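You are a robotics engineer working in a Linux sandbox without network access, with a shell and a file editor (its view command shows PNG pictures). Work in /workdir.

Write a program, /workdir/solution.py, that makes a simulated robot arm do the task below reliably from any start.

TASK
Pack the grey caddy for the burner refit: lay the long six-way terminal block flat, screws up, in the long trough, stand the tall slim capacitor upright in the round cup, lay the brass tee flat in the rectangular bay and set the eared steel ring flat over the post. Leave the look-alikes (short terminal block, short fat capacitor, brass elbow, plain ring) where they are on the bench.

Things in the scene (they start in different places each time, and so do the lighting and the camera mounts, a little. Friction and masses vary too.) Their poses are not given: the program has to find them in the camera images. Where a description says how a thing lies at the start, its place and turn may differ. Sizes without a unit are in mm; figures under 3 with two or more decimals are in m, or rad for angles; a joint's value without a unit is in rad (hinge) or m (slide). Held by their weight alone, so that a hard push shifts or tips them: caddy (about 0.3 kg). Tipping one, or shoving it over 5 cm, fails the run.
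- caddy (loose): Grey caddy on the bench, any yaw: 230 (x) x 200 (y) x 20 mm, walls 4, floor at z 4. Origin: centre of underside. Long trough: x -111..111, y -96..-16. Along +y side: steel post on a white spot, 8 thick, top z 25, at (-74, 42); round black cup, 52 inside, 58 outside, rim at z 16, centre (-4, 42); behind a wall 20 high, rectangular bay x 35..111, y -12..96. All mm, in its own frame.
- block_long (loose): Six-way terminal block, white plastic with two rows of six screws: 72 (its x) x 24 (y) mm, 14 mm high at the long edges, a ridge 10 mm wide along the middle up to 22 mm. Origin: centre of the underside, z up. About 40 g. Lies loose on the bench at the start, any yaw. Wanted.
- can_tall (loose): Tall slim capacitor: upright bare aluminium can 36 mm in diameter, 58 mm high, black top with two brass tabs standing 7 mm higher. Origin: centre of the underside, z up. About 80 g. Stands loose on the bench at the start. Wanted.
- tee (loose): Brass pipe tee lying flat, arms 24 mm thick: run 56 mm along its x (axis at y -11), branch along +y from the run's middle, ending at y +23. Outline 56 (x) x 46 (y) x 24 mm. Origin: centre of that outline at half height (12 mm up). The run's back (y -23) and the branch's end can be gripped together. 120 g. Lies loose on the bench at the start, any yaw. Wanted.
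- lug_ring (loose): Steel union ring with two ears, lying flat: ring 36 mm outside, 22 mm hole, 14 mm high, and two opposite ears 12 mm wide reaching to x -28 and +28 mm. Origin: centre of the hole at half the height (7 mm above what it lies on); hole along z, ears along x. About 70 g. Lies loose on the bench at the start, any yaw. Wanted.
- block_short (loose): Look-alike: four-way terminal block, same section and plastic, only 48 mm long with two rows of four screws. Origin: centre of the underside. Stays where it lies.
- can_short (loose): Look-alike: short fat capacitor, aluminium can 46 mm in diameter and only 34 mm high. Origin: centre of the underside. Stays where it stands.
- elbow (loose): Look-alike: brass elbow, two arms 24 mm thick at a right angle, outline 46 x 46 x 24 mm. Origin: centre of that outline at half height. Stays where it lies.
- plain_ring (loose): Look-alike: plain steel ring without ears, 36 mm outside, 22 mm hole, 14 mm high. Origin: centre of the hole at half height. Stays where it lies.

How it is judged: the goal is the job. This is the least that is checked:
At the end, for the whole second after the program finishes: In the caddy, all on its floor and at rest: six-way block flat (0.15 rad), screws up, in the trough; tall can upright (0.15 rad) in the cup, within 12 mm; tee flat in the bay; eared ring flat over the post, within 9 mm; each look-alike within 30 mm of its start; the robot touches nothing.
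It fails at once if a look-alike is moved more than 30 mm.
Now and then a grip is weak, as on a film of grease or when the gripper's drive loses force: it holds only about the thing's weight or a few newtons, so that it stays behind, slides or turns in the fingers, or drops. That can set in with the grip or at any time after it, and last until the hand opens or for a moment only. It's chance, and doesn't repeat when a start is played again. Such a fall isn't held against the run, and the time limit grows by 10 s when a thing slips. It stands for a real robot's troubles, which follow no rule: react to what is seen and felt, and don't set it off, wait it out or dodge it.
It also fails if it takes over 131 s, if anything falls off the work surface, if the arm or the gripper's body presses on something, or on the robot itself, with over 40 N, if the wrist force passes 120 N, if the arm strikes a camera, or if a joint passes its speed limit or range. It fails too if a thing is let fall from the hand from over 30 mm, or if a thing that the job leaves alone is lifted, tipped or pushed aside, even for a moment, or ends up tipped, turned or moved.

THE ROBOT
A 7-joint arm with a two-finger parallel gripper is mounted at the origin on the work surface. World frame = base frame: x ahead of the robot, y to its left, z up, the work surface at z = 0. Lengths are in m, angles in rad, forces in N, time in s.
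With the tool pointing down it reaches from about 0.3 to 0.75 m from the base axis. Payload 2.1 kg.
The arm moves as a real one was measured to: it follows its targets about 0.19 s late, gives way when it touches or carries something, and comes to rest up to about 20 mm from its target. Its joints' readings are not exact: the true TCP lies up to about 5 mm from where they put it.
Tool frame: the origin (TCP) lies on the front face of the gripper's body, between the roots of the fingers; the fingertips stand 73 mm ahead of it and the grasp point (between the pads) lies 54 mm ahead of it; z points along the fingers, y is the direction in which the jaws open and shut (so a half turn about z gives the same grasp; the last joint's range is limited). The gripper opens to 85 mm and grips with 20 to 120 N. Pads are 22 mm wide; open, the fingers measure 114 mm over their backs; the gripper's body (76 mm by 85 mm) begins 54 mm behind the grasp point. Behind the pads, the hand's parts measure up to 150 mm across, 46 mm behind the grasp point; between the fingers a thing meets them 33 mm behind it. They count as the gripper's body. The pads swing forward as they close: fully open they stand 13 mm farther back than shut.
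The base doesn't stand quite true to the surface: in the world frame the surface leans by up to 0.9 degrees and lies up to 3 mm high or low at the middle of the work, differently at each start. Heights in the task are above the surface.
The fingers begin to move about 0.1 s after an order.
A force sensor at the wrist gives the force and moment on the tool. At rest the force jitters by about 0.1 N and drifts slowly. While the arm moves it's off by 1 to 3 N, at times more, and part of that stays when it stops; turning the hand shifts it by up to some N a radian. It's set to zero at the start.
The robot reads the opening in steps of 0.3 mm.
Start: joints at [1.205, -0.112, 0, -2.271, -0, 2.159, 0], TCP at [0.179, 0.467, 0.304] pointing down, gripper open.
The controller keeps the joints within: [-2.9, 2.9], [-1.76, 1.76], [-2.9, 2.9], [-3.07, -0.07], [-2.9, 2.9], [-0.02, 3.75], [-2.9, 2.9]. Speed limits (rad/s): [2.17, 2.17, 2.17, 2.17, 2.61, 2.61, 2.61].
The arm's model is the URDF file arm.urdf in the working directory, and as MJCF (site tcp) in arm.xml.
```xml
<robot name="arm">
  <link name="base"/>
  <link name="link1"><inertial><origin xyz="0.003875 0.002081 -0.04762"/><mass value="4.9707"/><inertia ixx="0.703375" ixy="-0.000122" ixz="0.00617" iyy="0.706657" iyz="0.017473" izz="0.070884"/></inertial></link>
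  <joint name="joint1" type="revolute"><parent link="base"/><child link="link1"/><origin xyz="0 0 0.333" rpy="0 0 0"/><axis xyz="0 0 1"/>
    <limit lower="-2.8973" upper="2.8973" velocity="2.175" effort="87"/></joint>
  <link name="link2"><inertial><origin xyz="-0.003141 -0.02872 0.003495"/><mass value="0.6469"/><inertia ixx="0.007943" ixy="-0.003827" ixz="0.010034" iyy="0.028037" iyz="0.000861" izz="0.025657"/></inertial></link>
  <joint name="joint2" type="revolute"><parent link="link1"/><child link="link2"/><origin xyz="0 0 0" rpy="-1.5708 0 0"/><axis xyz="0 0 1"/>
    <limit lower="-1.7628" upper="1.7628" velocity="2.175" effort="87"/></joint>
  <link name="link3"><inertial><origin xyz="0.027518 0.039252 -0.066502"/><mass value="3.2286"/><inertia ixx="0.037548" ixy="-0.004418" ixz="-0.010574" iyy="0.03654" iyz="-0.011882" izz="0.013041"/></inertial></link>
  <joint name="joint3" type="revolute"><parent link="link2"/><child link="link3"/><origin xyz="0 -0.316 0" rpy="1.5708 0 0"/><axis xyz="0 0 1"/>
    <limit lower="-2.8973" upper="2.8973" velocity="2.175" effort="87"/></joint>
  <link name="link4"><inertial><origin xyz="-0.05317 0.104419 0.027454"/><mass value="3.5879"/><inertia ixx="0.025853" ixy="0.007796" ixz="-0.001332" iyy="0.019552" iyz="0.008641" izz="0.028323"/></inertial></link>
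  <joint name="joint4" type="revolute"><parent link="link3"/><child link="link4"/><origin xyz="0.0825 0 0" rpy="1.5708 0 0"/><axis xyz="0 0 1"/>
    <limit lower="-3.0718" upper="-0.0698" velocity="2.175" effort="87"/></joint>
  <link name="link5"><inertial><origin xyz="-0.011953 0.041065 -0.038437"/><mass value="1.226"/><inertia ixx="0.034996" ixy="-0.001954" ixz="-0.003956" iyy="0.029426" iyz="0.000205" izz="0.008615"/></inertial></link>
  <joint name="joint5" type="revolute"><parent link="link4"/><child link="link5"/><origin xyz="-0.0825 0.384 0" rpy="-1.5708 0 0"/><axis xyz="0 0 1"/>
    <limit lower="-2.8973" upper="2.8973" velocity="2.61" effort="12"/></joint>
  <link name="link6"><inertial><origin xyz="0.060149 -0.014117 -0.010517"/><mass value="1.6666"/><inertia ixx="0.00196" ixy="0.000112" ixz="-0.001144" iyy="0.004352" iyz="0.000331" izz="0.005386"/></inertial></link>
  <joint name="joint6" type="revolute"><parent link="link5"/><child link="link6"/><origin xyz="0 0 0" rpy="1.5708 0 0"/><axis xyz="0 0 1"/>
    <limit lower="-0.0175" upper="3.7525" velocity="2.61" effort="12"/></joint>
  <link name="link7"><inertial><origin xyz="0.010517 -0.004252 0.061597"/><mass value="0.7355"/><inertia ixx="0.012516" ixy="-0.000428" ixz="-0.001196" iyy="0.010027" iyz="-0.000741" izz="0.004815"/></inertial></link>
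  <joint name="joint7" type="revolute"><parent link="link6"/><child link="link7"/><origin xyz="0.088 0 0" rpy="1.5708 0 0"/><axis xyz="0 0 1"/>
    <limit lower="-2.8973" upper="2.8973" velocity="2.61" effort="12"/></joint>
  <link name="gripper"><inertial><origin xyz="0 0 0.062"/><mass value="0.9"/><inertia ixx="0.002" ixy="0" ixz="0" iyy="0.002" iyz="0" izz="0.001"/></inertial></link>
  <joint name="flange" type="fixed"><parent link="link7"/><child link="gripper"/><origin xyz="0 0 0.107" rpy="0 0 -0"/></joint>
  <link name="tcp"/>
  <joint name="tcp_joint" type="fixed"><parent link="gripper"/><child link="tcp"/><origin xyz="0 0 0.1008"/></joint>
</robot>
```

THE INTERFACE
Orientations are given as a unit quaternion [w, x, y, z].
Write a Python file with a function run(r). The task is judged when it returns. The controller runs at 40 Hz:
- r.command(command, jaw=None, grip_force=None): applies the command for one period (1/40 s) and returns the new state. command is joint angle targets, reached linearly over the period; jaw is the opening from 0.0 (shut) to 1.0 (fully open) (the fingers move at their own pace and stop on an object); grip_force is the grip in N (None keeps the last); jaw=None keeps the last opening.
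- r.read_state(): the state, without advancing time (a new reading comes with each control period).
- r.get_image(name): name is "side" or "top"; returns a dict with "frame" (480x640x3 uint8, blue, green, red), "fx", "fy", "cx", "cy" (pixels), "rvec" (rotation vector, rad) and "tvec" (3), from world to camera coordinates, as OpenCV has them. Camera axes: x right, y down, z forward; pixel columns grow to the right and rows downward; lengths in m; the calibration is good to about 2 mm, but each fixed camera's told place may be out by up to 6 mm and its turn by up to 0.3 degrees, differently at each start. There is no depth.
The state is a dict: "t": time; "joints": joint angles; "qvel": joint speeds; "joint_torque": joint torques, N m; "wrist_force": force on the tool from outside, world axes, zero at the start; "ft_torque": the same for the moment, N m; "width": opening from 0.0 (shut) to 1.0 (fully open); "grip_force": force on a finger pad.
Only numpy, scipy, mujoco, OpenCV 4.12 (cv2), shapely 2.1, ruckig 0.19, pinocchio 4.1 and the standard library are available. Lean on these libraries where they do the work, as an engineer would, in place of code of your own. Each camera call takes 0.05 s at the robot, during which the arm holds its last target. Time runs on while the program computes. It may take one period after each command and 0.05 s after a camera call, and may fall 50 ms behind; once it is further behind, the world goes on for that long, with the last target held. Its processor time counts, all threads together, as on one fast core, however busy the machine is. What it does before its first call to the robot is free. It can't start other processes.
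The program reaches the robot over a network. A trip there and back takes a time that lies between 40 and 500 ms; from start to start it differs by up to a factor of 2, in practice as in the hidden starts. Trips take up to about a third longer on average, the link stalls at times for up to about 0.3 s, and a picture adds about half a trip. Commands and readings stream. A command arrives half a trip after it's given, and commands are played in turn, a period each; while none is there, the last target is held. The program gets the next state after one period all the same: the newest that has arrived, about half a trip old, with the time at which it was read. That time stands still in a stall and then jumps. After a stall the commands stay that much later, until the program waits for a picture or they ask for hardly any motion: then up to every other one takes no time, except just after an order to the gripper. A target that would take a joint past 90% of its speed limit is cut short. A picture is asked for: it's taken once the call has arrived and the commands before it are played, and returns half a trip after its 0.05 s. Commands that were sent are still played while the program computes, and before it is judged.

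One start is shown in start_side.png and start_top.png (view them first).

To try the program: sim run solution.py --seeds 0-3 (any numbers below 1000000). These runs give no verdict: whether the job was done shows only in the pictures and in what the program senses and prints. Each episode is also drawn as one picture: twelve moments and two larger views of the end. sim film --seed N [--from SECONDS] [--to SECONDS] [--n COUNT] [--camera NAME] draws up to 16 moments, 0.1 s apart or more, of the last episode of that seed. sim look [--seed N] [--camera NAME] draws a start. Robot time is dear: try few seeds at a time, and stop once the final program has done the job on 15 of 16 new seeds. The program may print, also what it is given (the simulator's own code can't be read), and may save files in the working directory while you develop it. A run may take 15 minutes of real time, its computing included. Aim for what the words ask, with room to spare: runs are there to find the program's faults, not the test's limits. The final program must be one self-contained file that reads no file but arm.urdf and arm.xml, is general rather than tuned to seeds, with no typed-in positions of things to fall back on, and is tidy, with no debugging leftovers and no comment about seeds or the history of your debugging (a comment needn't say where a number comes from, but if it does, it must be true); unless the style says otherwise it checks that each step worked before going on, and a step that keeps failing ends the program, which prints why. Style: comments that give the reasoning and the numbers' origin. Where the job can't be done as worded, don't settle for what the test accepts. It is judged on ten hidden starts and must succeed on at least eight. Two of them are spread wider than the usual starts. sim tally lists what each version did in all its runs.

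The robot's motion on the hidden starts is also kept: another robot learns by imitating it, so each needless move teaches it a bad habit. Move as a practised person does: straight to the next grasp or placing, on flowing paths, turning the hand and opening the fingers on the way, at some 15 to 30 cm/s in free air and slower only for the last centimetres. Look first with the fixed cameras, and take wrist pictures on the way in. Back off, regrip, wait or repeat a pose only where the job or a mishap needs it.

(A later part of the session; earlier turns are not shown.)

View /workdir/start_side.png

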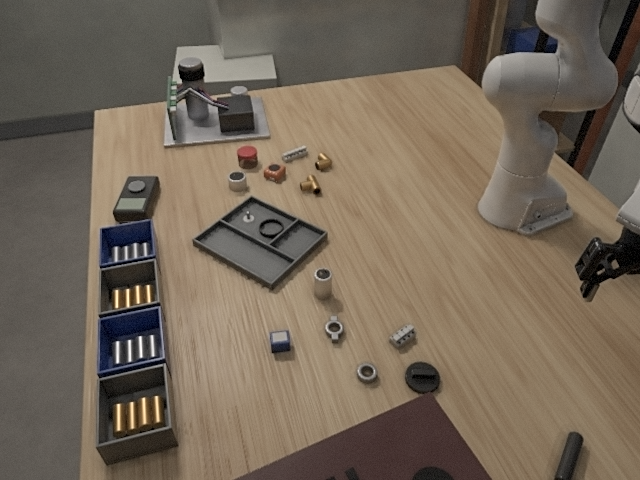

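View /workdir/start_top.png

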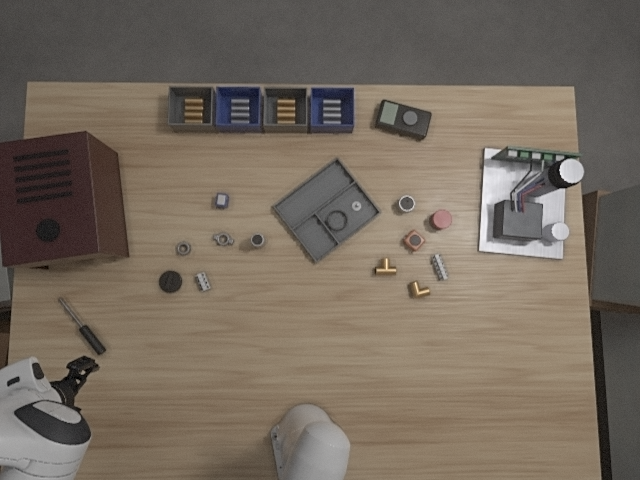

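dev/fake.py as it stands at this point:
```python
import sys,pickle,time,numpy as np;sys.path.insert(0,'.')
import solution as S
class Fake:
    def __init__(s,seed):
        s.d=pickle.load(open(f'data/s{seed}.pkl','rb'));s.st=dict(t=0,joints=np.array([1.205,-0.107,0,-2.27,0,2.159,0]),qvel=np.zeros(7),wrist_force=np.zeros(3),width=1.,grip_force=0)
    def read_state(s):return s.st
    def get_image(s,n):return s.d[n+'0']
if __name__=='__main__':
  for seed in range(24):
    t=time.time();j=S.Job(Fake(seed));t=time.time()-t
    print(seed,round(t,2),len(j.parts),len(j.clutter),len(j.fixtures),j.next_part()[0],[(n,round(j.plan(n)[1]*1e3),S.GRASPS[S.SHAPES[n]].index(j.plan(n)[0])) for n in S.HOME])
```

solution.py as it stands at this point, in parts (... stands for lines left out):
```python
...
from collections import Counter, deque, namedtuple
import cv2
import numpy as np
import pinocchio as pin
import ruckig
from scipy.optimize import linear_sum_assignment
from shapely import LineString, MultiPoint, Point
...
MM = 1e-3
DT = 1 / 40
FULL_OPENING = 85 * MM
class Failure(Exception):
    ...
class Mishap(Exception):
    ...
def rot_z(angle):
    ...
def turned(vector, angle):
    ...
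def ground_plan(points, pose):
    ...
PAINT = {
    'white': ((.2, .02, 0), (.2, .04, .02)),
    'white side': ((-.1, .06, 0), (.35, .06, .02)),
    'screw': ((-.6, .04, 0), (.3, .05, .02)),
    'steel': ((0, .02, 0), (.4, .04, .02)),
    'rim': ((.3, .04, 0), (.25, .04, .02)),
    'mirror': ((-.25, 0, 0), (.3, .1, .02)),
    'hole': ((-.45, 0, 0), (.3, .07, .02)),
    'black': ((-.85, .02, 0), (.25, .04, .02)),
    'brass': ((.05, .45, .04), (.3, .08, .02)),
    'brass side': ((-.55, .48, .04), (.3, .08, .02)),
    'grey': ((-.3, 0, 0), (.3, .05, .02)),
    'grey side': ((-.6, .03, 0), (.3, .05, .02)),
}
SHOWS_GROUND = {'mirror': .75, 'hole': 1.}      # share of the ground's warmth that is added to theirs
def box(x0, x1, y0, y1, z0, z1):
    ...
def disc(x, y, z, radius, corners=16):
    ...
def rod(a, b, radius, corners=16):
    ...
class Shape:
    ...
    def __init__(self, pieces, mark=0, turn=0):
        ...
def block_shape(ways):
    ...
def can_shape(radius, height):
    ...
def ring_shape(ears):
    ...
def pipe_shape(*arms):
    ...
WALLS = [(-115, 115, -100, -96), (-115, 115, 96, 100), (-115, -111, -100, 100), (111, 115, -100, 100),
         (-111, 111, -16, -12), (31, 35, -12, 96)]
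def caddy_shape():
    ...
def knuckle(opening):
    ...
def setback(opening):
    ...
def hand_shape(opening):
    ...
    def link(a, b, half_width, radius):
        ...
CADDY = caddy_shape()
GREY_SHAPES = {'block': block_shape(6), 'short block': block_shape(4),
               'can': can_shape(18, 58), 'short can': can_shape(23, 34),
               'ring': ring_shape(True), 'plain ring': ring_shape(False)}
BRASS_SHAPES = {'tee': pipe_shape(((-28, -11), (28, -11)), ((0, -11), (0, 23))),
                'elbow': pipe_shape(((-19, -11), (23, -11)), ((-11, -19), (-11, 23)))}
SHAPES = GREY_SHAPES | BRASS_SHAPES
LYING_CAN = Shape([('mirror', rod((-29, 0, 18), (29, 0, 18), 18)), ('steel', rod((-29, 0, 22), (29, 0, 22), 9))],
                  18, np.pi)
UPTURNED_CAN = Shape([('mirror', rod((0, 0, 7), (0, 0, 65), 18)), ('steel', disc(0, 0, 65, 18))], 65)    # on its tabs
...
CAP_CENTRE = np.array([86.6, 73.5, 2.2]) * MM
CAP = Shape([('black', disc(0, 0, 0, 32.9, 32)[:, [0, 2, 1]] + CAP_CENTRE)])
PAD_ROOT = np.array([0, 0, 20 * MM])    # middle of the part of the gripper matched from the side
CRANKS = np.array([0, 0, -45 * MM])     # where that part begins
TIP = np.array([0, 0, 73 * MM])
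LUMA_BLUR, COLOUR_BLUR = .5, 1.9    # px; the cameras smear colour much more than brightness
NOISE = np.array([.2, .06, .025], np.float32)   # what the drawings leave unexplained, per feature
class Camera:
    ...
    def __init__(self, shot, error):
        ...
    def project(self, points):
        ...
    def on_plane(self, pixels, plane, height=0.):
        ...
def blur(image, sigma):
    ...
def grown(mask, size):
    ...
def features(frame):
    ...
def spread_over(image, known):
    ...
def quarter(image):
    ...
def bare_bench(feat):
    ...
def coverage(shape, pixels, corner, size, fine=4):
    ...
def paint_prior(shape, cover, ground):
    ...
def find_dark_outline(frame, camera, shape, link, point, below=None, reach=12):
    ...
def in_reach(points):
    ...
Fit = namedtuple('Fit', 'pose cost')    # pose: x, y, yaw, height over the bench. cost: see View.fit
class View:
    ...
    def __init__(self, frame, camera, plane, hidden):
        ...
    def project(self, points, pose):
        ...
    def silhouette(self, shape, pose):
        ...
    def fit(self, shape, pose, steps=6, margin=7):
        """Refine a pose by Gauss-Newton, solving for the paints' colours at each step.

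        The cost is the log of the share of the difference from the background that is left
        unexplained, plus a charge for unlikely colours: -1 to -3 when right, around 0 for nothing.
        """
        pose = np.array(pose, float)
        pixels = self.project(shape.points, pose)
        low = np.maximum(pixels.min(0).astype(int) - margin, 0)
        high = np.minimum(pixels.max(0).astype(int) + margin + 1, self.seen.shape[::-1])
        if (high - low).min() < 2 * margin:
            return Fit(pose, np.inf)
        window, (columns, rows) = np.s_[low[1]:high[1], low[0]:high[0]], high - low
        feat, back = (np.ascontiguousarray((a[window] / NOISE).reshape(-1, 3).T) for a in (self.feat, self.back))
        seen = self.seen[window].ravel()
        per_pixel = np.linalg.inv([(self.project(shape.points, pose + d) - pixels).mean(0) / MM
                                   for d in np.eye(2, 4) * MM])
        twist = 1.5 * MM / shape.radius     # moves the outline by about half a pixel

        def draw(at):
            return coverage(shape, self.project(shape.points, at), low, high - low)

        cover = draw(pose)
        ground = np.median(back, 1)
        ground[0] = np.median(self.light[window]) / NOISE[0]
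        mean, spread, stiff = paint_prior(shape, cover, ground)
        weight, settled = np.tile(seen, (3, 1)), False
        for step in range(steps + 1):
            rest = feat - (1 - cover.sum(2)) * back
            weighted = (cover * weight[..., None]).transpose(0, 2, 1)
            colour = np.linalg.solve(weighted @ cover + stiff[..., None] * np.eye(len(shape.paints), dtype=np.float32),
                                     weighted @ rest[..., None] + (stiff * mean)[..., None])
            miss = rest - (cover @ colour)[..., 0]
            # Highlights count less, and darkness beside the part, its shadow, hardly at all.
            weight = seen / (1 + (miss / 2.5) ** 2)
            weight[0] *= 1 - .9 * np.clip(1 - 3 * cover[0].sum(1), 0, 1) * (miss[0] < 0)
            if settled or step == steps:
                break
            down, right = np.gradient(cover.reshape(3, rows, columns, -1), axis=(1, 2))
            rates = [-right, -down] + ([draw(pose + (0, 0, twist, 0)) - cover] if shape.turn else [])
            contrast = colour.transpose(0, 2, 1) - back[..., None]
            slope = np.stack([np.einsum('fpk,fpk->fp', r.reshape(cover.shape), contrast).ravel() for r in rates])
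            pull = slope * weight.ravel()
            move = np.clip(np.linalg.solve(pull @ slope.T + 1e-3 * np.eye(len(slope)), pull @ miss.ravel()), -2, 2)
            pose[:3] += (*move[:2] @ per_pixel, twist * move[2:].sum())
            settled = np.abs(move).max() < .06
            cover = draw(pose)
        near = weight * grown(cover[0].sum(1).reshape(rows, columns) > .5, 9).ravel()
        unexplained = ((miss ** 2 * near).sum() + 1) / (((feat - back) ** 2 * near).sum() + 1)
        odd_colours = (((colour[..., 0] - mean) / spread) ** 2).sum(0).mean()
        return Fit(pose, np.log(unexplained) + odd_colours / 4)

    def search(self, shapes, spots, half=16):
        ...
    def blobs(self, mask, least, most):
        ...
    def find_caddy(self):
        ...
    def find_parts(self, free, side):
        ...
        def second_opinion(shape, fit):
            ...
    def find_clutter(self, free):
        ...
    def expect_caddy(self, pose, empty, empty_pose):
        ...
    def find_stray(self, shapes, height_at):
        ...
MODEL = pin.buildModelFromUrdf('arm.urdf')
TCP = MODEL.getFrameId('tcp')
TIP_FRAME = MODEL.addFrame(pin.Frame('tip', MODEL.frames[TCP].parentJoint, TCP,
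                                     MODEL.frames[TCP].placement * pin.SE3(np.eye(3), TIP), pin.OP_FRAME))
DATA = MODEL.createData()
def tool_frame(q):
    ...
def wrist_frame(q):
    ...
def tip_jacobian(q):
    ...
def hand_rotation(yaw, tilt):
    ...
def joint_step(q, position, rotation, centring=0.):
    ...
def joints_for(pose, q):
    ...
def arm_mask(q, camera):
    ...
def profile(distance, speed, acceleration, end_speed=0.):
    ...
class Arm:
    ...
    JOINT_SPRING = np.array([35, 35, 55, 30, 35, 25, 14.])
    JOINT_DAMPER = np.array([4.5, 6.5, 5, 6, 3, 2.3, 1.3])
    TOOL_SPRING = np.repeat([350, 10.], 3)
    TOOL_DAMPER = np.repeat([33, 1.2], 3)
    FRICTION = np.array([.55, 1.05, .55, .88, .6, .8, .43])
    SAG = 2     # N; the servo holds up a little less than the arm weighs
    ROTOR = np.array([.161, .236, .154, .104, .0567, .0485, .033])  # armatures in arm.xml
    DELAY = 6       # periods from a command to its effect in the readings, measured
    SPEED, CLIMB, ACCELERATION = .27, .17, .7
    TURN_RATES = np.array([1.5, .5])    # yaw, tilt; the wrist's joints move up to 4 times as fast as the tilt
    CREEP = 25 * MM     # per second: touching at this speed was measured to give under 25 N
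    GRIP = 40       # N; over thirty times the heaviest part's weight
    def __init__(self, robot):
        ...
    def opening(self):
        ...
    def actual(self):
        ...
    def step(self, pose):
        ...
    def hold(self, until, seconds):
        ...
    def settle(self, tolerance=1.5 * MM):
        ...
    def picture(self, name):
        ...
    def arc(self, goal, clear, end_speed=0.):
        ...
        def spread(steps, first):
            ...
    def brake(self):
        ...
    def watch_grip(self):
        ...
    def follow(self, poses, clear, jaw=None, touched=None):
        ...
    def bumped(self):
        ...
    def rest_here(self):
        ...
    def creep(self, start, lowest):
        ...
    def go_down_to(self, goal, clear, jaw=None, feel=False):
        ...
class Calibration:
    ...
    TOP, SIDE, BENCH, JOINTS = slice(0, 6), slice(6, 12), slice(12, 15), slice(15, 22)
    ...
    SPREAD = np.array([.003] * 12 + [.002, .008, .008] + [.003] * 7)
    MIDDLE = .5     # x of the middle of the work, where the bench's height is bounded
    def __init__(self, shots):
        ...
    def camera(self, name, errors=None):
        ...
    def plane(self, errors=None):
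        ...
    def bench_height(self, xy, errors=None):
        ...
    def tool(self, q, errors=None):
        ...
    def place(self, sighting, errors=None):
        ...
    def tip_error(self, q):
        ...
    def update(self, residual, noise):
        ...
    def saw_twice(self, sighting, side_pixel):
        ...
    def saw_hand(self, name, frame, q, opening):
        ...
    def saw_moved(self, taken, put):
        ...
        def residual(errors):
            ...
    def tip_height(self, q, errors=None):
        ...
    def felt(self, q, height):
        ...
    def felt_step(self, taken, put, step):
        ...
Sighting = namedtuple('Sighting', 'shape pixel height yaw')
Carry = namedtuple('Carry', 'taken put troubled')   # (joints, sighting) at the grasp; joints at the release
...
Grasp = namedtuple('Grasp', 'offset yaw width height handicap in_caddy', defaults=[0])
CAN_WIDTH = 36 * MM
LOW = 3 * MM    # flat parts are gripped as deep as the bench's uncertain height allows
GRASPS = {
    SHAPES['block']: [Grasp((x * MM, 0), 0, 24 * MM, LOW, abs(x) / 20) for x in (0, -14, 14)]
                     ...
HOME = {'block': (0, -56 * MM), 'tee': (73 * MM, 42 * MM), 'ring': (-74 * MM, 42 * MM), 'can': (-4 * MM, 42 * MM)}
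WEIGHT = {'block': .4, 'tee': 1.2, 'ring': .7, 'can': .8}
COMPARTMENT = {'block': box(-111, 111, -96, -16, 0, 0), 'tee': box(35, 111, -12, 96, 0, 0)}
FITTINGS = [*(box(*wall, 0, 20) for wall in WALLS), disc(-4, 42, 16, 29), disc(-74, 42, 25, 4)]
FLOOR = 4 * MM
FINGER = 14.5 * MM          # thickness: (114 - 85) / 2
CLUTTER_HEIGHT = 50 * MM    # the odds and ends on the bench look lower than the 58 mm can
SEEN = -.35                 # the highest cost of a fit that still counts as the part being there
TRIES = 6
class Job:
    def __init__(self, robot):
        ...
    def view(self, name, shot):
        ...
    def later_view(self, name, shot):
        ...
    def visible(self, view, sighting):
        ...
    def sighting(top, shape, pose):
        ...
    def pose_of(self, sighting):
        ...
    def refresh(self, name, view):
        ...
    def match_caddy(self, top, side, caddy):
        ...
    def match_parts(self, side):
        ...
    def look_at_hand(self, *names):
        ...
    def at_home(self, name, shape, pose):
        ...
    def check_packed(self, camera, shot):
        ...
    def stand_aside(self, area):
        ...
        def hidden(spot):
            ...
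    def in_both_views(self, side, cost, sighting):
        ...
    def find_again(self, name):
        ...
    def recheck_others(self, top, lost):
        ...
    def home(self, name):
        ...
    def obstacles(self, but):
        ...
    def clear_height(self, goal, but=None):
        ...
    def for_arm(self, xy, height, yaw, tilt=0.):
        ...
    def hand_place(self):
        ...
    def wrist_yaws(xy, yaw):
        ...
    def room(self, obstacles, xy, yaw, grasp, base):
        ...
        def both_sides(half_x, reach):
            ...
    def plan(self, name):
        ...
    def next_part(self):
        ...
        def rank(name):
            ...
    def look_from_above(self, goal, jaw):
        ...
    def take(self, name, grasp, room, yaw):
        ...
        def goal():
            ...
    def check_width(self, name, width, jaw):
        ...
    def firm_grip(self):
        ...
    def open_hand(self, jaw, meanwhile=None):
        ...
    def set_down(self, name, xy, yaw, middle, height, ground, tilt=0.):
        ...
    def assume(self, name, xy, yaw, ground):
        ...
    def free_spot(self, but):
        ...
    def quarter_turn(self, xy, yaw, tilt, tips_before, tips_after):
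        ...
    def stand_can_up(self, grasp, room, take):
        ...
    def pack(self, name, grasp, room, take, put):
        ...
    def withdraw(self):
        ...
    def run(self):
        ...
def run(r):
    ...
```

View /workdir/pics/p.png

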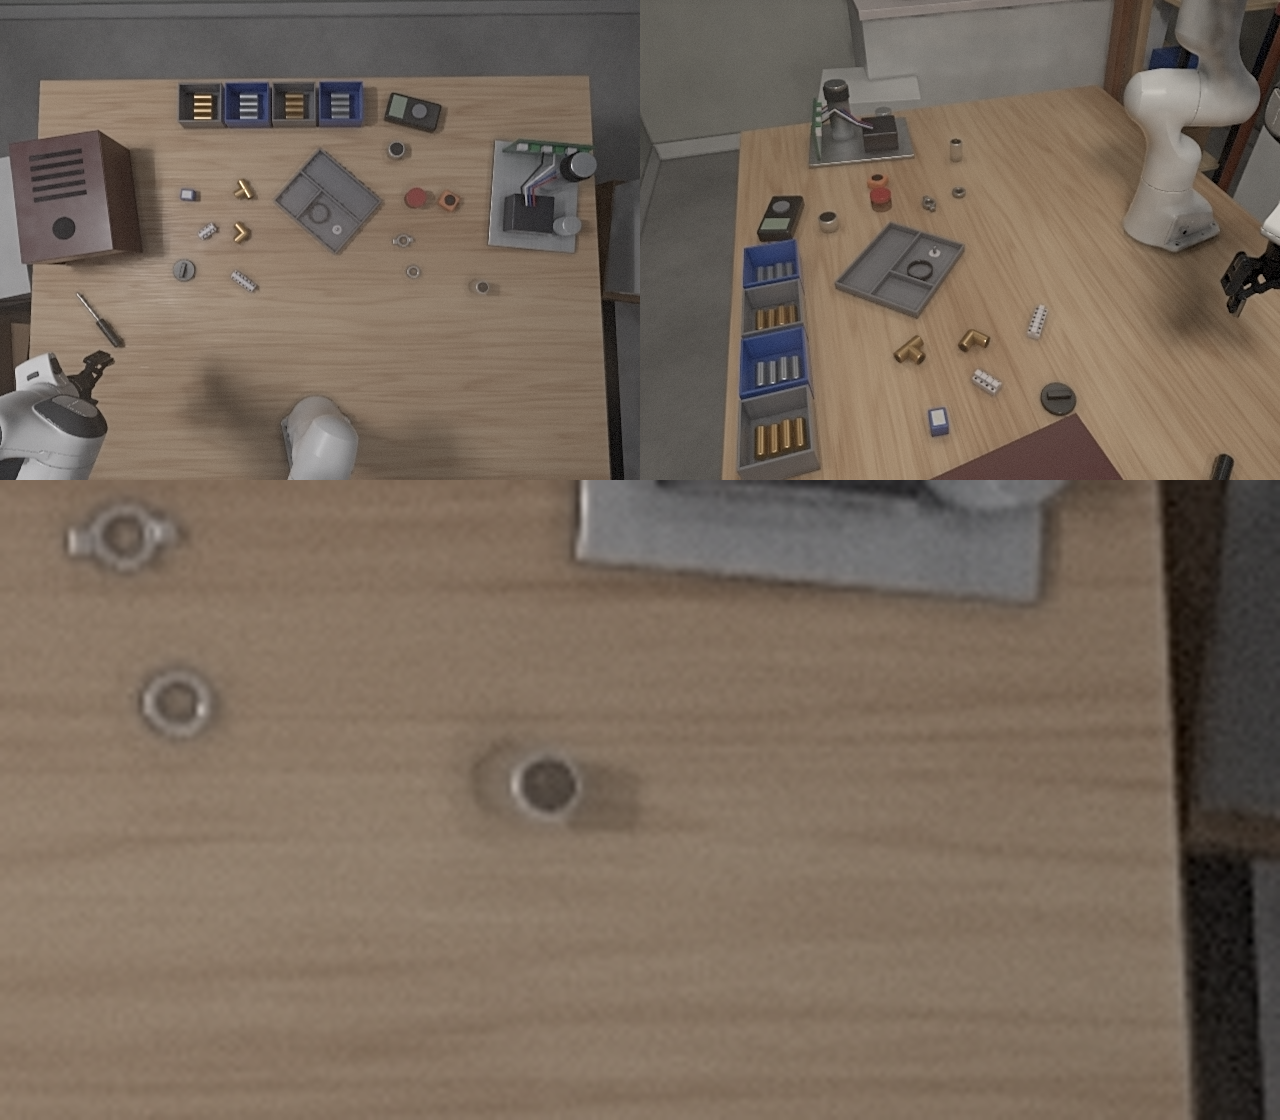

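```bash
cd /workdir; export OPENBLAS_NUM_THREADS=1; cat > dev/e7.py <<'P'
import sys;sys.path[:0]=['dev','.']
import types,numpy as np
from fake import Fake
np.set_printoptions(precision=2,suppress=True,linewidth=190)
src=open('solution.py').read().replace("        return Fit(pose, np.log(unexplained)","        global L;L=(np.log(unexplained),odd_colours/4,(colour[...,0]*NOISE[:,None]-ground[:,None]*NOISE[:,None]*[[1],[0],[0]]).T,ground*NOISE)\n        return Fit(pose, np.log(unexplained)")
S=types.ModuleType('S');exec(src,S.__dict__)
j=S.Job(Fake(71));t=j.first_views['top'];s=j.first_views['side']
for px in [(482.5,287.5),(184,270)]:
  p=t.camera.on_plane(np.array(px),t.plane,.058)
  f=t.fit(S.SHAPES['can'],(*p[:2],0,0));print(f,S.L)
  g=s.fit(S.SHAPES['can'],f.pose);print(g,S.L)
for sh,r in zip(S.GREY_SHAPES,t.search(S.GREY_SHAPES.values(),[np.mgrid[-4:5,-4:5].reshape(2,-1)+[[287],[481]]])):print(sh,r)
P
python dev/e7.py
```

```text
Fit(pose=array([ 0.36, -0.45,  0.  ,  0.  ]), cost=np.float32(0.10015297)) (np.float32(-0.48950619), np.float32(0.58965915), array([[-0.11,  0.26, -0.  ],
       [ 0.25,  0.08, -0.  ],
       [-0.48,  0.09, -0.01]]), array([ 4.82,  0.26, -0.  ], dtype=float32))
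Fit(pose=array([ 0.36, -0.45,  0.  ,  0.  ]), cost=np.float32(-0.44793227)) (np.float32(-0.91654503), np.float32(0.46861276), array([[-0.13,  0.32,  0.  ],
       [ 0.22,  0.09,  0.  ],
       [-0.75,  0.09,  0.01]]), array([4.87, 0.34, 0.01], dtype=float32))
Fit(pose=array([0.42, 0.36, 0.  , 0.  ]), cost=np.float32(-0.98400956)) (np.float32(-1.5217233), np.float32(0.5377137), array([[-0.21,  0.04, -0.  ],
       [-0.03,  0.  , -0.  ],
       [-0.5 ,  0.02, -0.  ]]), array([ 5.01,  0.23, -0.01], dtype=float32))
Fit(pose=array([0.42, 0.37, 0.  , 0.  ]), cost=np.float32(-0.44650102)) (np.float32(-1.5906495), np.float32(1.1441485), array([[-0.6 ,  0.15,  0.  ],
       [-0.08,  0.09,  0.  ],
       [-0.4 ,  0.1 ,  0.  ]]), array([4.99, 0.34, 0.  ], dtype=float32))
block [(np.float64(-580.1770260015734), (np.float64(0.36216549911652546), np.float64(-0.46327510790753124), np.float64(1.5707963267948966), 0))]
short block [(np.float64(-213.19418100287862), (np.float64(0.36216549911652546), np.float64(-0.46327510790753124), np.float64(1.5707963267948966), 0))]
can [(np.float64(-134.59031515403726), (np.float64(0.3635708147288462), np.float64(-0.44582783366367895), np.float64(0.0), 0))]
short can [(np.float64(-736.4285238991038), (np.float64(0.3655429646889372), np.float64(-0.4527213829947343), np.float64(0.0), 0))]
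ring [(np.float64(140.38550609492043), (np.float64(0.36210162113414723), np.float64(-0.4640681658277064), np.float64(1.2566370614359172), 0))]
plain ring [(np.float64(260.905160114433), (np.float64(0.36210162113414723), np.float64(-0.4640681658277064), np.float64(0.0), 0))]
```

```bash
cd /workdir; export OPENBLAS_NUM_THREADS=1; cat > dev/e7.py <<'P'
import sys;sys.path[:0]=['dev','.']
import types,numpy as np,pickle
from fake import Fake
np.set_printoptions(precision=2,suppress=True,linewidth=190)
src=open('solution.py').read().replace("        return Fit(pose, np.log(unexplained)","        global L;L=np.r_[np.log(unexplained),odd_colours/4,ground[1]*NOISE[1],(colour[...,0]*NOISE[:,None]-ground[:,None]*NOISE[:,None]*[[1],[0],[0]]).T[:,:2].ravel()]\n        return Fit(pose, np.log(unexplained)")
S=types.ModuleType('S');exec(src,S.__dict__)
R=[];G={}
for seed in range(84):
  j=S.Job(Fake(seed));t=j.first_views['top'];s=j.first_views['side'];j.refresh('top',t);j.refresh('side',s)
  if seed==71: j.parts['can']=j.parts['can']._replace(pixel=np.array([482.5,287.5]))
  G[seed]={n:p.pixel for n,p in j.parts.items()}
  p=j.pose_of(j.parts['can']);f=t.fit(S.SHAPES['can'],p);a=S.L;s.fit(S.SHAPES['can'],f.pose);print(seed,p[:2],a,S.L);R.append([a,S.L])
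R=np.array(R);print(R.mean(0));print(R.std(0));pickle.dump(G,open('data/truth.pkl','wb'))
P
python dev/e7.py
```

```text
0 [ 0.41 -0.29] [-2.8   0.13  0.29 -0.15  0.24  0.36  0.04 -0.6   0.03] [-1.43  0.25  0.36 -0.05  0.33  0.26  0.06 -0.93  0.07]
1 [ 0.58 -0.2 ] [-2.99  0.08  0.29 -0.28  0.26  0.26  0.05 -0.76  0.02] [-1.17  0.46  0.35 -0.16  0.33  0.04  0.09 -0.93  0.07]
2 [0.57 0.24] [-2.61  0.08  0.28 -0.45  0.25  0.34  0.03 -0.72  0.02] [-2.2   0.35  0.37 -0.16  0.34  0.14  0.07 -0.88  0.08]
3 [ 0.53 -0.24] [-3.04  0.07  0.26 -0.27  0.23  0.15  0.05 -0.97  0.03] [-0.91  0.47  0.31 -0.16  0.28  0.04  0.08 -1.04  0.07]
4 [0.44 0.22] [-2.89  0.09  0.3  -0.2   0.27  0.27  0.05 -0.85  0.04] [-1.78  0.4   0.35 -0.13  0.35  0.34  0.07 -0.68  0.09]
5 [ 0.4  -0.23] [-3.06  0.03  0.26 -0.24  0.2   0.26  0.03 -0.81  0.01] [-1.4   0.29  0.32 -0.13  0.29  0.25  0.07 -0.9   0.07]
6 [0.5  0.41] [-2.54  0.14  0.31 -0.11  0.28  0.25  0.06 -0.78  0.06] [-1.55  0.21  0.36 -0.35  0.34  0.26  0.06 -0.8   0.06]
7 [0.58 0.3 ] [-2.7   0.03  0.28 -0.32  0.25  0.33  0.04 -0.79  0.02] [-2.22  0.19  0.33 -0.16  0.3   0.18  0.05 -0.81  0.06]
8 [ 0.61 -0.22] [-2.69  0.05  0.3  -0.19  0.25  0.39  0.04 -0.79  0.02] [-0.82  0.27  0.35 -0.1   0.34  0.25  0.05 -0.61  0.06]
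9 [ 0.56 -0.15] [-3.08  0.07  0.33 -0.23  0.3   0.26  0.05 -0.79  0.03] [-1.22  0.48  0.39 -0.15  0.37  0.26  0.08 -0.66  0.09]
10 [ 0.54 -0.37] [-2.73  0.13  0.35 -0.22  0.29  0.42  0.03 -0.61  0.03] [-1.14  0.45  0.38 -0.12  0.36  0.17  0.08 -0.7   0.09]
11 [0.45 0.41] [-2.73  0.14  0.32 -0.18  0.31  0.21  0.06 -0.91  0.05] [-1.33  0.58  0.35 -0.38  0.27  0.31  0.07 -0.56  0.09]
12 [0.54 0.31] [-2.79  0.3   0.31 -0.15  0.26  0.53  0.02 -0.47  0.01] [-2.31  0.35  0.35 -0.21  0.35  0.55  0.03 -0.52  0.04]
13 [ 0.37 -0.22] [-2.74  0.1   0.3  -0.23  0.24  0.33  0.04 -0.62  0.04] [-1.74  0.3   0.36 -0.15  0.33  0.23  0.07 -0.95  0.07]
14 [0.41 0.14] [-3.13  0.03  0.25 -0.31  0.21  0.22  0.03 -0.82  0.01] [-1.71  0.3   0.33 -0.24  0.32  0.17  0.07 -0.78  0.08]
15 [ 0.55 -0.2 ] [-2.49  0.41  0.27 -0.42  0.24  0.49  0.03 -0.36  0.03] [-1.44  0.21  0.33 -0.18  0.33  0.26  0.07 -0.69  0.06]
16 [0.48 0.2 ] [-3.12  0.02  0.31 -0.18  0.21  0.26  0.04 -0.81  0.02] [-2.04  0.93  0.33 -0.35  0.37  0.6   0.02 -0.15  0.03]
17 [0.41 0.31] [-2.3   0.26  0.24 -0.36  0.21  0.49  0.02 -0.48  0.03] [-2.19  0.16  0.33 -0.13  0.29  0.31  0.04 -0.6   0.04]
18 [0.34 0.33] [-2.92  0.09  0.24 -0.24  0.22  0.16  0.04 -0.88  0.02] [-1.81  0.26  0.29 -0.29  0.29  0.23  0.05 -0.73  0.06]
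19 [0.5  0.34] [-2.35  0.16  0.28 -0.13  0.23  0.26  0.05 -0.7   0.06] [-2.28  0.24  0.31 -0.25  0.31  0.45  0.03 -0.53  0.04]
20 [0.54 0.24] [-3.03  0.03  0.31 -0.15  0.23  0.32  0.04 -0.73  0.02] [-2.21  0.39  0.33 -0.28  0.34  0.5   0.03 -0.48  0.03]
21 [ 0.36 -0.22] [-2.95  0.1   0.27 -0.26  0.26  0.17  0.05 -0.77  0.04] [-1.5   0.53  0.35 -0.2   0.35  0.15  0.09 -1.02  0.09]
22 [0.55 0.25] [-2.55  0.15  0.26 -0.39  0.23  0.41  0.02 -0.61  0.01] [-1.67  0.4   0.33 -0.14  0.29  0.2   0.06 -0.65  0.09]
23 [0.55 0.23] [-2.69  0.08  0.29 -0.23  0.24  0.42  0.03 -0.67  0.02] [-2.33  0.15  0.36 -0.2   0.34  0.35  0.05 -0.77  0.06]
24 [ 0.5  -0.15] [-2.72  0.08  0.3  -0.13  0.24  0.27  0.05 -0.77  0.05] [-1.2   0.39  0.35 -0.13  0.31  0.12  0.08 -1.07  0.07]
25 [0.45 0.41] [-2.51  0.2   0.3  -0.19  0.27  0.32  0.05 -0.59  0.05] [-1.35  0.35  0.37 -0.38  0.33  0.16  0.06 -0.78  0.07]
26 [ 0.53 -0.35] [-2.6   0.12  0.3  -0.21  0.27  0.39  0.04 -0.6   0.03] [-1.78  0.25  0.36 -0.16  0.35  0.29  0.07 -0.86  0.07]
27 [0.45 0.35] [-2.67  0.08  0.28 -0.32  0.26  0.31  0.03 -0.71  0.02] [-2.39  0.13  0.32 -0.23  0.31  0.2   0.05 -0.79  0.06]
28 [ 0.57 -0.43] [-2.28  0.15  0.26 -0.33  0.24  0.49  0.03 -0.66  0.01] [-0.96  0.49  0.33 -0.13  0.28 -0.11 -0.02 -0.85 -0.  ]
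29 [0.46 0.31] [-2.37  0.1   0.26 -0.33  0.24  0.46  0.03 -0.73  0.02] [-1.47  0.54  0.35 -0.13  0.33  0.22  0.08 -0.65  0.1 ]
30 [0.42 0.25] [-2.71  0.1   0.29 -0.21  0.23  0.27  0.04 -0.65  0.05] [-2.01  0.19  0.33 -0.32  0.34  0.33  0.05 -0.75  0.06]
31 [0.59 0.34] [-2.75  0.03  0.28 -0.19  0.23  0.26  0.05 -0.84  0.03] [-2.36  0.18  0.33 -0.27  0.32  0.34  0.05 -0.71  0.06]
32 [0.41 0.36] [-1.74  0.7   0.17 -0.41  0.21  0.47  0.03 -0.21  0.01] [-1.84  0.34  0.31 -0.09  0.3   0.28  0.06 -0.61  0.08]
33 [ 0.38 -0.32] [-3.01  0.1   0.29 -0.32  0.26  0.32  0.03 -0.71  0.02] [-0.95  0.48  0.36 -0.15  0.33  0.2   0.08 -0.66  0.09]
34 [ 0.56 -0.33] [-2.35  0.27  0.3  -0.3   0.26  0.45  0.03 -0.45  0.04] [-0.71  0.37  0.33 -0.12  0.32  0.3   0.08 -0.79  0.08]
35 [0.67 0.25] [-2.26  0.17  0.25 -0.16  0.21  0.3   0.05 -0.6   0.05] [-2.47  0.12  0.3  -0.2   0.27  0.42  0.03 -0.71  0.04]
36 [0.56 0.36] [-2.72  0.06  0.27 -0.26  0.21  0.28  0.04 -0.72  0.03] [-2.14  0.22  0.33 -0.19  0.3   0.24  0.05 -0.68  0.07]
37 [0.59 0.35] [-2.4   0.09  0.24 -0.17  0.22  0.43  0.04 -0.73  0.02] [-1.9   0.39  0.29 -0.13  0.27  0.2   0.06 -0.66  0.08]
38 [ 0.66 -0.26] [-2.52  0.23  0.26 -0.39  0.24  0.41  0.03 -0.5   0.02] [-1.58  0.35  0.33 -0.26  0.33  0.21  0.08 -0.94  0.08]
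39 [0.55 0.22] [-2.53  0.32  0.29 -0.29  0.27  0.49  0.03 -0.56  0.02] [-1.86  0.39  0.34 -0.21  0.33  0.37  0.05 -0.53  0.07]
40 [0.37 0.25] [-2.31  0.3   0.26 -0.41  0.24  0.48  0.03 -0.46  0.03] [-2.36  0.2   0.34 -0.11  0.32  0.22  0.06 -0.87  0.06]
41 [ 0.6  -0.26] [-2.36  0.2   0.28 -0.24  0.26  0.44  0.04 -0.57  0.04] [-1.1   0.4   0.35 -0.15  0.32  0.27  0.08 -0.84  0.09]
42 [ 0.31 -0.35] [-2.16  0.24  0.3  -0.2   0.29  0.27  0.06 -0.67  0.07] [-1.07  0.38  0.34 -0.17  0.32  0.25  0.08 -0.92  0.08]
43 [ 0.47 -0.29] [-3.02  0.1   0.32 -0.26  0.26  0.44  0.03 -0.66  0.01] [-1.09  0.13  0.39 -0.1   0.36  0.32  0.03 -0.85  0.04]
44 [0.4  0.32] [-2.57  0.09  0.25 -0.42  0.25  0.31  0.04 -0.71  0.01] [-1.6   0.57  0.32 -0.18  0.3   0.09  0.08 -0.73  0.1 ]
45 [ 0.42 -0.42] [-2.66  0.09  0.33 -0.22  0.28  0.43  0.04 -0.74  0.03] [-1.32  0.43  0.36 -0.17  0.33  0.33  0.08 -1.05  0.08]
46 [0.43 0.2 ] [-2.83  0.13  0.28 -0.16  0.22  0.22  0.05 -0.93  0.02] [-1.39  0.55  0.32 -0.19  0.32  0.19  0.08 -0.76  0.1 ]
47 [0.55 0.33] [-2.46  0.19  0.31 -0.31  0.32  0.42  0.04 -0.64  0.03] [-2.22  0.27  0.39 -0.14  0.37  0.24  0.06 -0.76  0.07]
48 [0.65 0.3 ] [-2.3   0.26  0.24 -0.41  0.22  0.46  0.02 -0.54  0.01] [-2.38  0.16  0.32 -0.14  0.27  0.2   0.04 -0.81  0.05]
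49 [0.58 0.15] [-2.6   0.09  0.26 -0.37  0.24  0.35  0.04 -0.67  0.04] [-1.54  0.43  0.32 -0.08  0.29  0.13  0.07 -0.76  0.09]
50 [0.29 0.3 ] [-2.76  0.05  0.27 -0.16  0.24  0.26  0.05 -0.76  0.03] [-1.75  0.27  0.29 -0.26  0.29  0.39  0.04 -0.72  0.04]
51 [0.38 0.21] [-2.9   0.03  0.27 -0.34  0.22  0.31  0.03 -0.75  0.02] [-2.16  0.38  0.33 -0.16  0.33  0.2   0.08 -0.95  0.08]
52 [0.53 0.17] [-2.98  0.06  0.3  -0.22  0.24  0.26  0.04 -0.82  0.02] [-1.7   1.04  0.28 -0.32  0.32  0.64  0.01 -0.11  0.02]
53 [0.49 0.29] [-2.89  0.06  0.27 -0.1   0.18  0.38  0.03 -0.72  0.02] [-2.21  0.2   0.29 -0.2   0.28  0.47  0.03 -0.65  0.04]
54 [ 0.35 -0.37] [-2.23  0.2   0.26 -0.16  0.22  0.27  0.05 -0.65  0.06] [-1.53  0.39  0.3  -0.16  0.27  0.26  0.07 -1.02  0.06]
55 [ 0.38 -0.25] [-2.92  0.11  0.28 -0.25  0.22  0.36  0.03 -0.63  0.01] [-1.52  0.28  0.37 -0.12  0.3   0.24  0.07 -0.81  0.08]
56 [ 0.47 -0.21] [-3.19  0.08  0.32 -0.29  0.29  0.24  0.05 -0.85  0.04] [-1.06  0.39  0.36 -0.15  0.33  0.19  0.08 -0.85  0.09]
57 [0.4  0.33] [-2.43  0.12  0.28 -0.35  0.27  0.39  0.04 -0.71  0.03] [-2.19  0.18  0.34 -0.11  0.33  0.29  0.05 -0.78  0.06]
58 [ 0.6  -0.31] [-2.31  0.24  0.25 -0.16  0.21  0.22  0.05 -0.56  0.05] [-0.97  0.48  0.31 -0.15  0.28  0.27  0.07 -0.96  0.08]
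59 [0.37 0.22] [-2.83  0.12  0.28 -0.34  0.23  0.38  0.03 -0.66  0.02] [-2.04  0.21  0.35 -0.16  0.28  0.24  0.05 -0.82  0.05]
60 [0.46 0.28] [-2.28  0.18  0.27 -0.1   0.22  0.27  0.06 -0.69  0.06] [-1.86  0.43  0.29 -0.23  0.29  0.59  0.02 -0.58  0.03]
61 [0.58 0.3 ] [-2.84  0.06  0.27 -0.36  0.25  0.28  0.03 -0.73  0.02] [-2.37  0.2   0.33 -0.15  0.31  0.2   0.06 -0.81  0.06]
62 [0.52 0.39] [-2.76  0.03  0.28 -0.08  0.22  0.29  0.04 -0.87  0.03] [-2.43  0.16  0.32 -0.14  0.3   0.41  0.04 -0.73  0.04]
63 [0.41 0.23] [-2.43  0.15  0.28 -0.34  0.26  0.24  0.05 -0.64  0.05] [-2.26  0.25  0.33 -0.18  0.3   0.1   0.06 -0.98  0.07]
64 [ 0.61 -0.25] [-3.08  0.03  0.28 -0.23  0.23  0.31  0.04 -0.73  0.02] [-1.64  0.26  0.34 -0.14  0.3   0.29  0.07 -0.89  0.08]
65 [0.43 0.37] [-2.71  0.04  0.32 -0.13  0.24  0.29  0.04 -0.78  0.04] [-2.1   0.25  0.35 -0.19  0.35  0.36  0.05 -0.63  0.07]
66 [0.59 0.14] [-2.82  0.06  0.27 -0.22  0.2   0.35  0.03 -0.78  0.02] [-2.    0.27  0.3  -0.07  0.27  0.33  0.05 -0.8   0.06]
67 [0.41 0.38] [-2.49  0.3   0.25 -0.36  0.24  0.42  0.03 -0.5   0.01] [-2.46  0.21  0.34 -0.12  0.33  0.27  0.05 -0.72  0.05]
68 [0.49 0.33] [-2.57  0.17  0.31 -0.16  0.27  0.4   0.04 -0.58  0.05] [-1.98  0.93  0.32 -0.26  0.36  0.74  0.   -0.25  0.03]
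69 [0.62 0.35] [-2.3   0.17  0.26 -0.21  0.22  0.3   0.05 -0.54  0.04] [-2.14  0.44  0.3  -0.2   0.3   0.43  0.04 -0.44  0.06]
70 [ 0.6  -0.35] [-2.48  0.1   0.26 -0.2   0.23  0.37  0.04 -0.66  0.04] [-1.45  0.2   0.29 -0.17  0.28  0.42  0.05 -0.65  0.05]
71 [ 0.36 -0.45] [-0.48  0.6   0.26 -0.11  0.26  0.25  0.08 -0.48  0.09] [-0.92  0.46  0.34 -0.13  0.32  0.23  0.09 -0.75  0.09]
72 [0.41 0.45] [-1.84  0.31  0.26  0.01  0.23  0.39  0.04 -0.52  0.06] [-0.99  1.41  0.33 -0.47  0.39 -0.07  0.08 -0.83  0.09]
73 [0.46 0.27] [-2.89  0.06  0.3  -0.26  0.23  0.3   0.03 -0.69  0.02] [-2.19  0.18  0.37 -0.22  0.35  0.32  0.05 -0.69  0.06]
74 [0.58 0.23] [-2.19  0.46  0.21 -0.42  0.2   0.49  0.02 -0.39  0.01] [-1.73  0.57  0.3  -0.15  0.28  0.13  0.07 -0.72  0.08]
75 [ 0.66 -0.26] [-2.4   0.18  0.28 -0.43  0.26  0.4   0.03 -0.72  0.02] [-1.46  0.48  0.35 -0.21  0.34  0.15  0.09 -0.86  0.09]
76 [0.56 0.31] [-2.4   0.08  0.28 -0.16  0.24  0.22  0.05 -0.85  0.05] [-1.83  0.46  0.33 -0.18  0.34  0.55  0.05 -0.48  0.06]
77 [0.59 0.34] [-2.54  0.11  0.23 -0.32  0.21  0.39  0.03 -0.64  0.01] [-2.61  0.15  0.29 -0.15  0.27  0.21  0.05 -0.78  0.05]
78 [0.35 0.3 ] [-2.39  0.32  0.25 -0.43  0.24  0.48  0.02 -0.54  0.01] [-2.21  0.14  0.32 -0.19  0.31  0.28  0.04 -0.72  0.05]
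79 [0.53 0.23] [-2.18  0.22  0.3  -0.17  0.28  0.34  0.05 -0.61  0.07] [-2.48  0.17  0.37 -0.15  0.35  0.28  0.05 -0.79  0.06]
80 [0.45 0.39] [-2.5   0.08  0.28 -0.22  0.24  0.26  0.05 -0.79  0.04] [-1.52  0.29  0.33 -0.26  0.31  0.19  0.06 -0.72  0.08]
81 [ 0.4  -0.31] [-2.3   0.13  0.27 -0.26  0.24  0.3   0.04 -0.66  0.05] [-1.65  0.24  0.34 -0.2   0.3   0.27  0.07 -1.03  0.07]
82 [0.49 0.22] [-2.93  0.06  0.26 -0.28  0.22  0.31  0.03 -0.73  0.02] [-1.75  0.38  0.31 -0.23  0.28  0.19  0.06 -0.72  0.07]
83 [ 0.51 -0.36] [-2.71  0.21  0.3  -0.16  0.24  0.35  0.04 -0.49  0.04] [-1.67  0.17  0.36 -0.14  0.29  0.32  0.06 -0.97  0.06]
[[-2.6   0.15  0.28 -0.25  0.24  0.34  0.04 -0.67  0.03]
 [-1.74  0.36  0.33 -0.18  0.32  0.27  0.06 -0.75  0.07]]
[[0.37 0.12 0.03 0.1  0.03 0.09 0.01 0.13 0.02]
 [0.48 0.21 0.03 0.07 0.03 0.14 0.02 0.18 0.02]]
```

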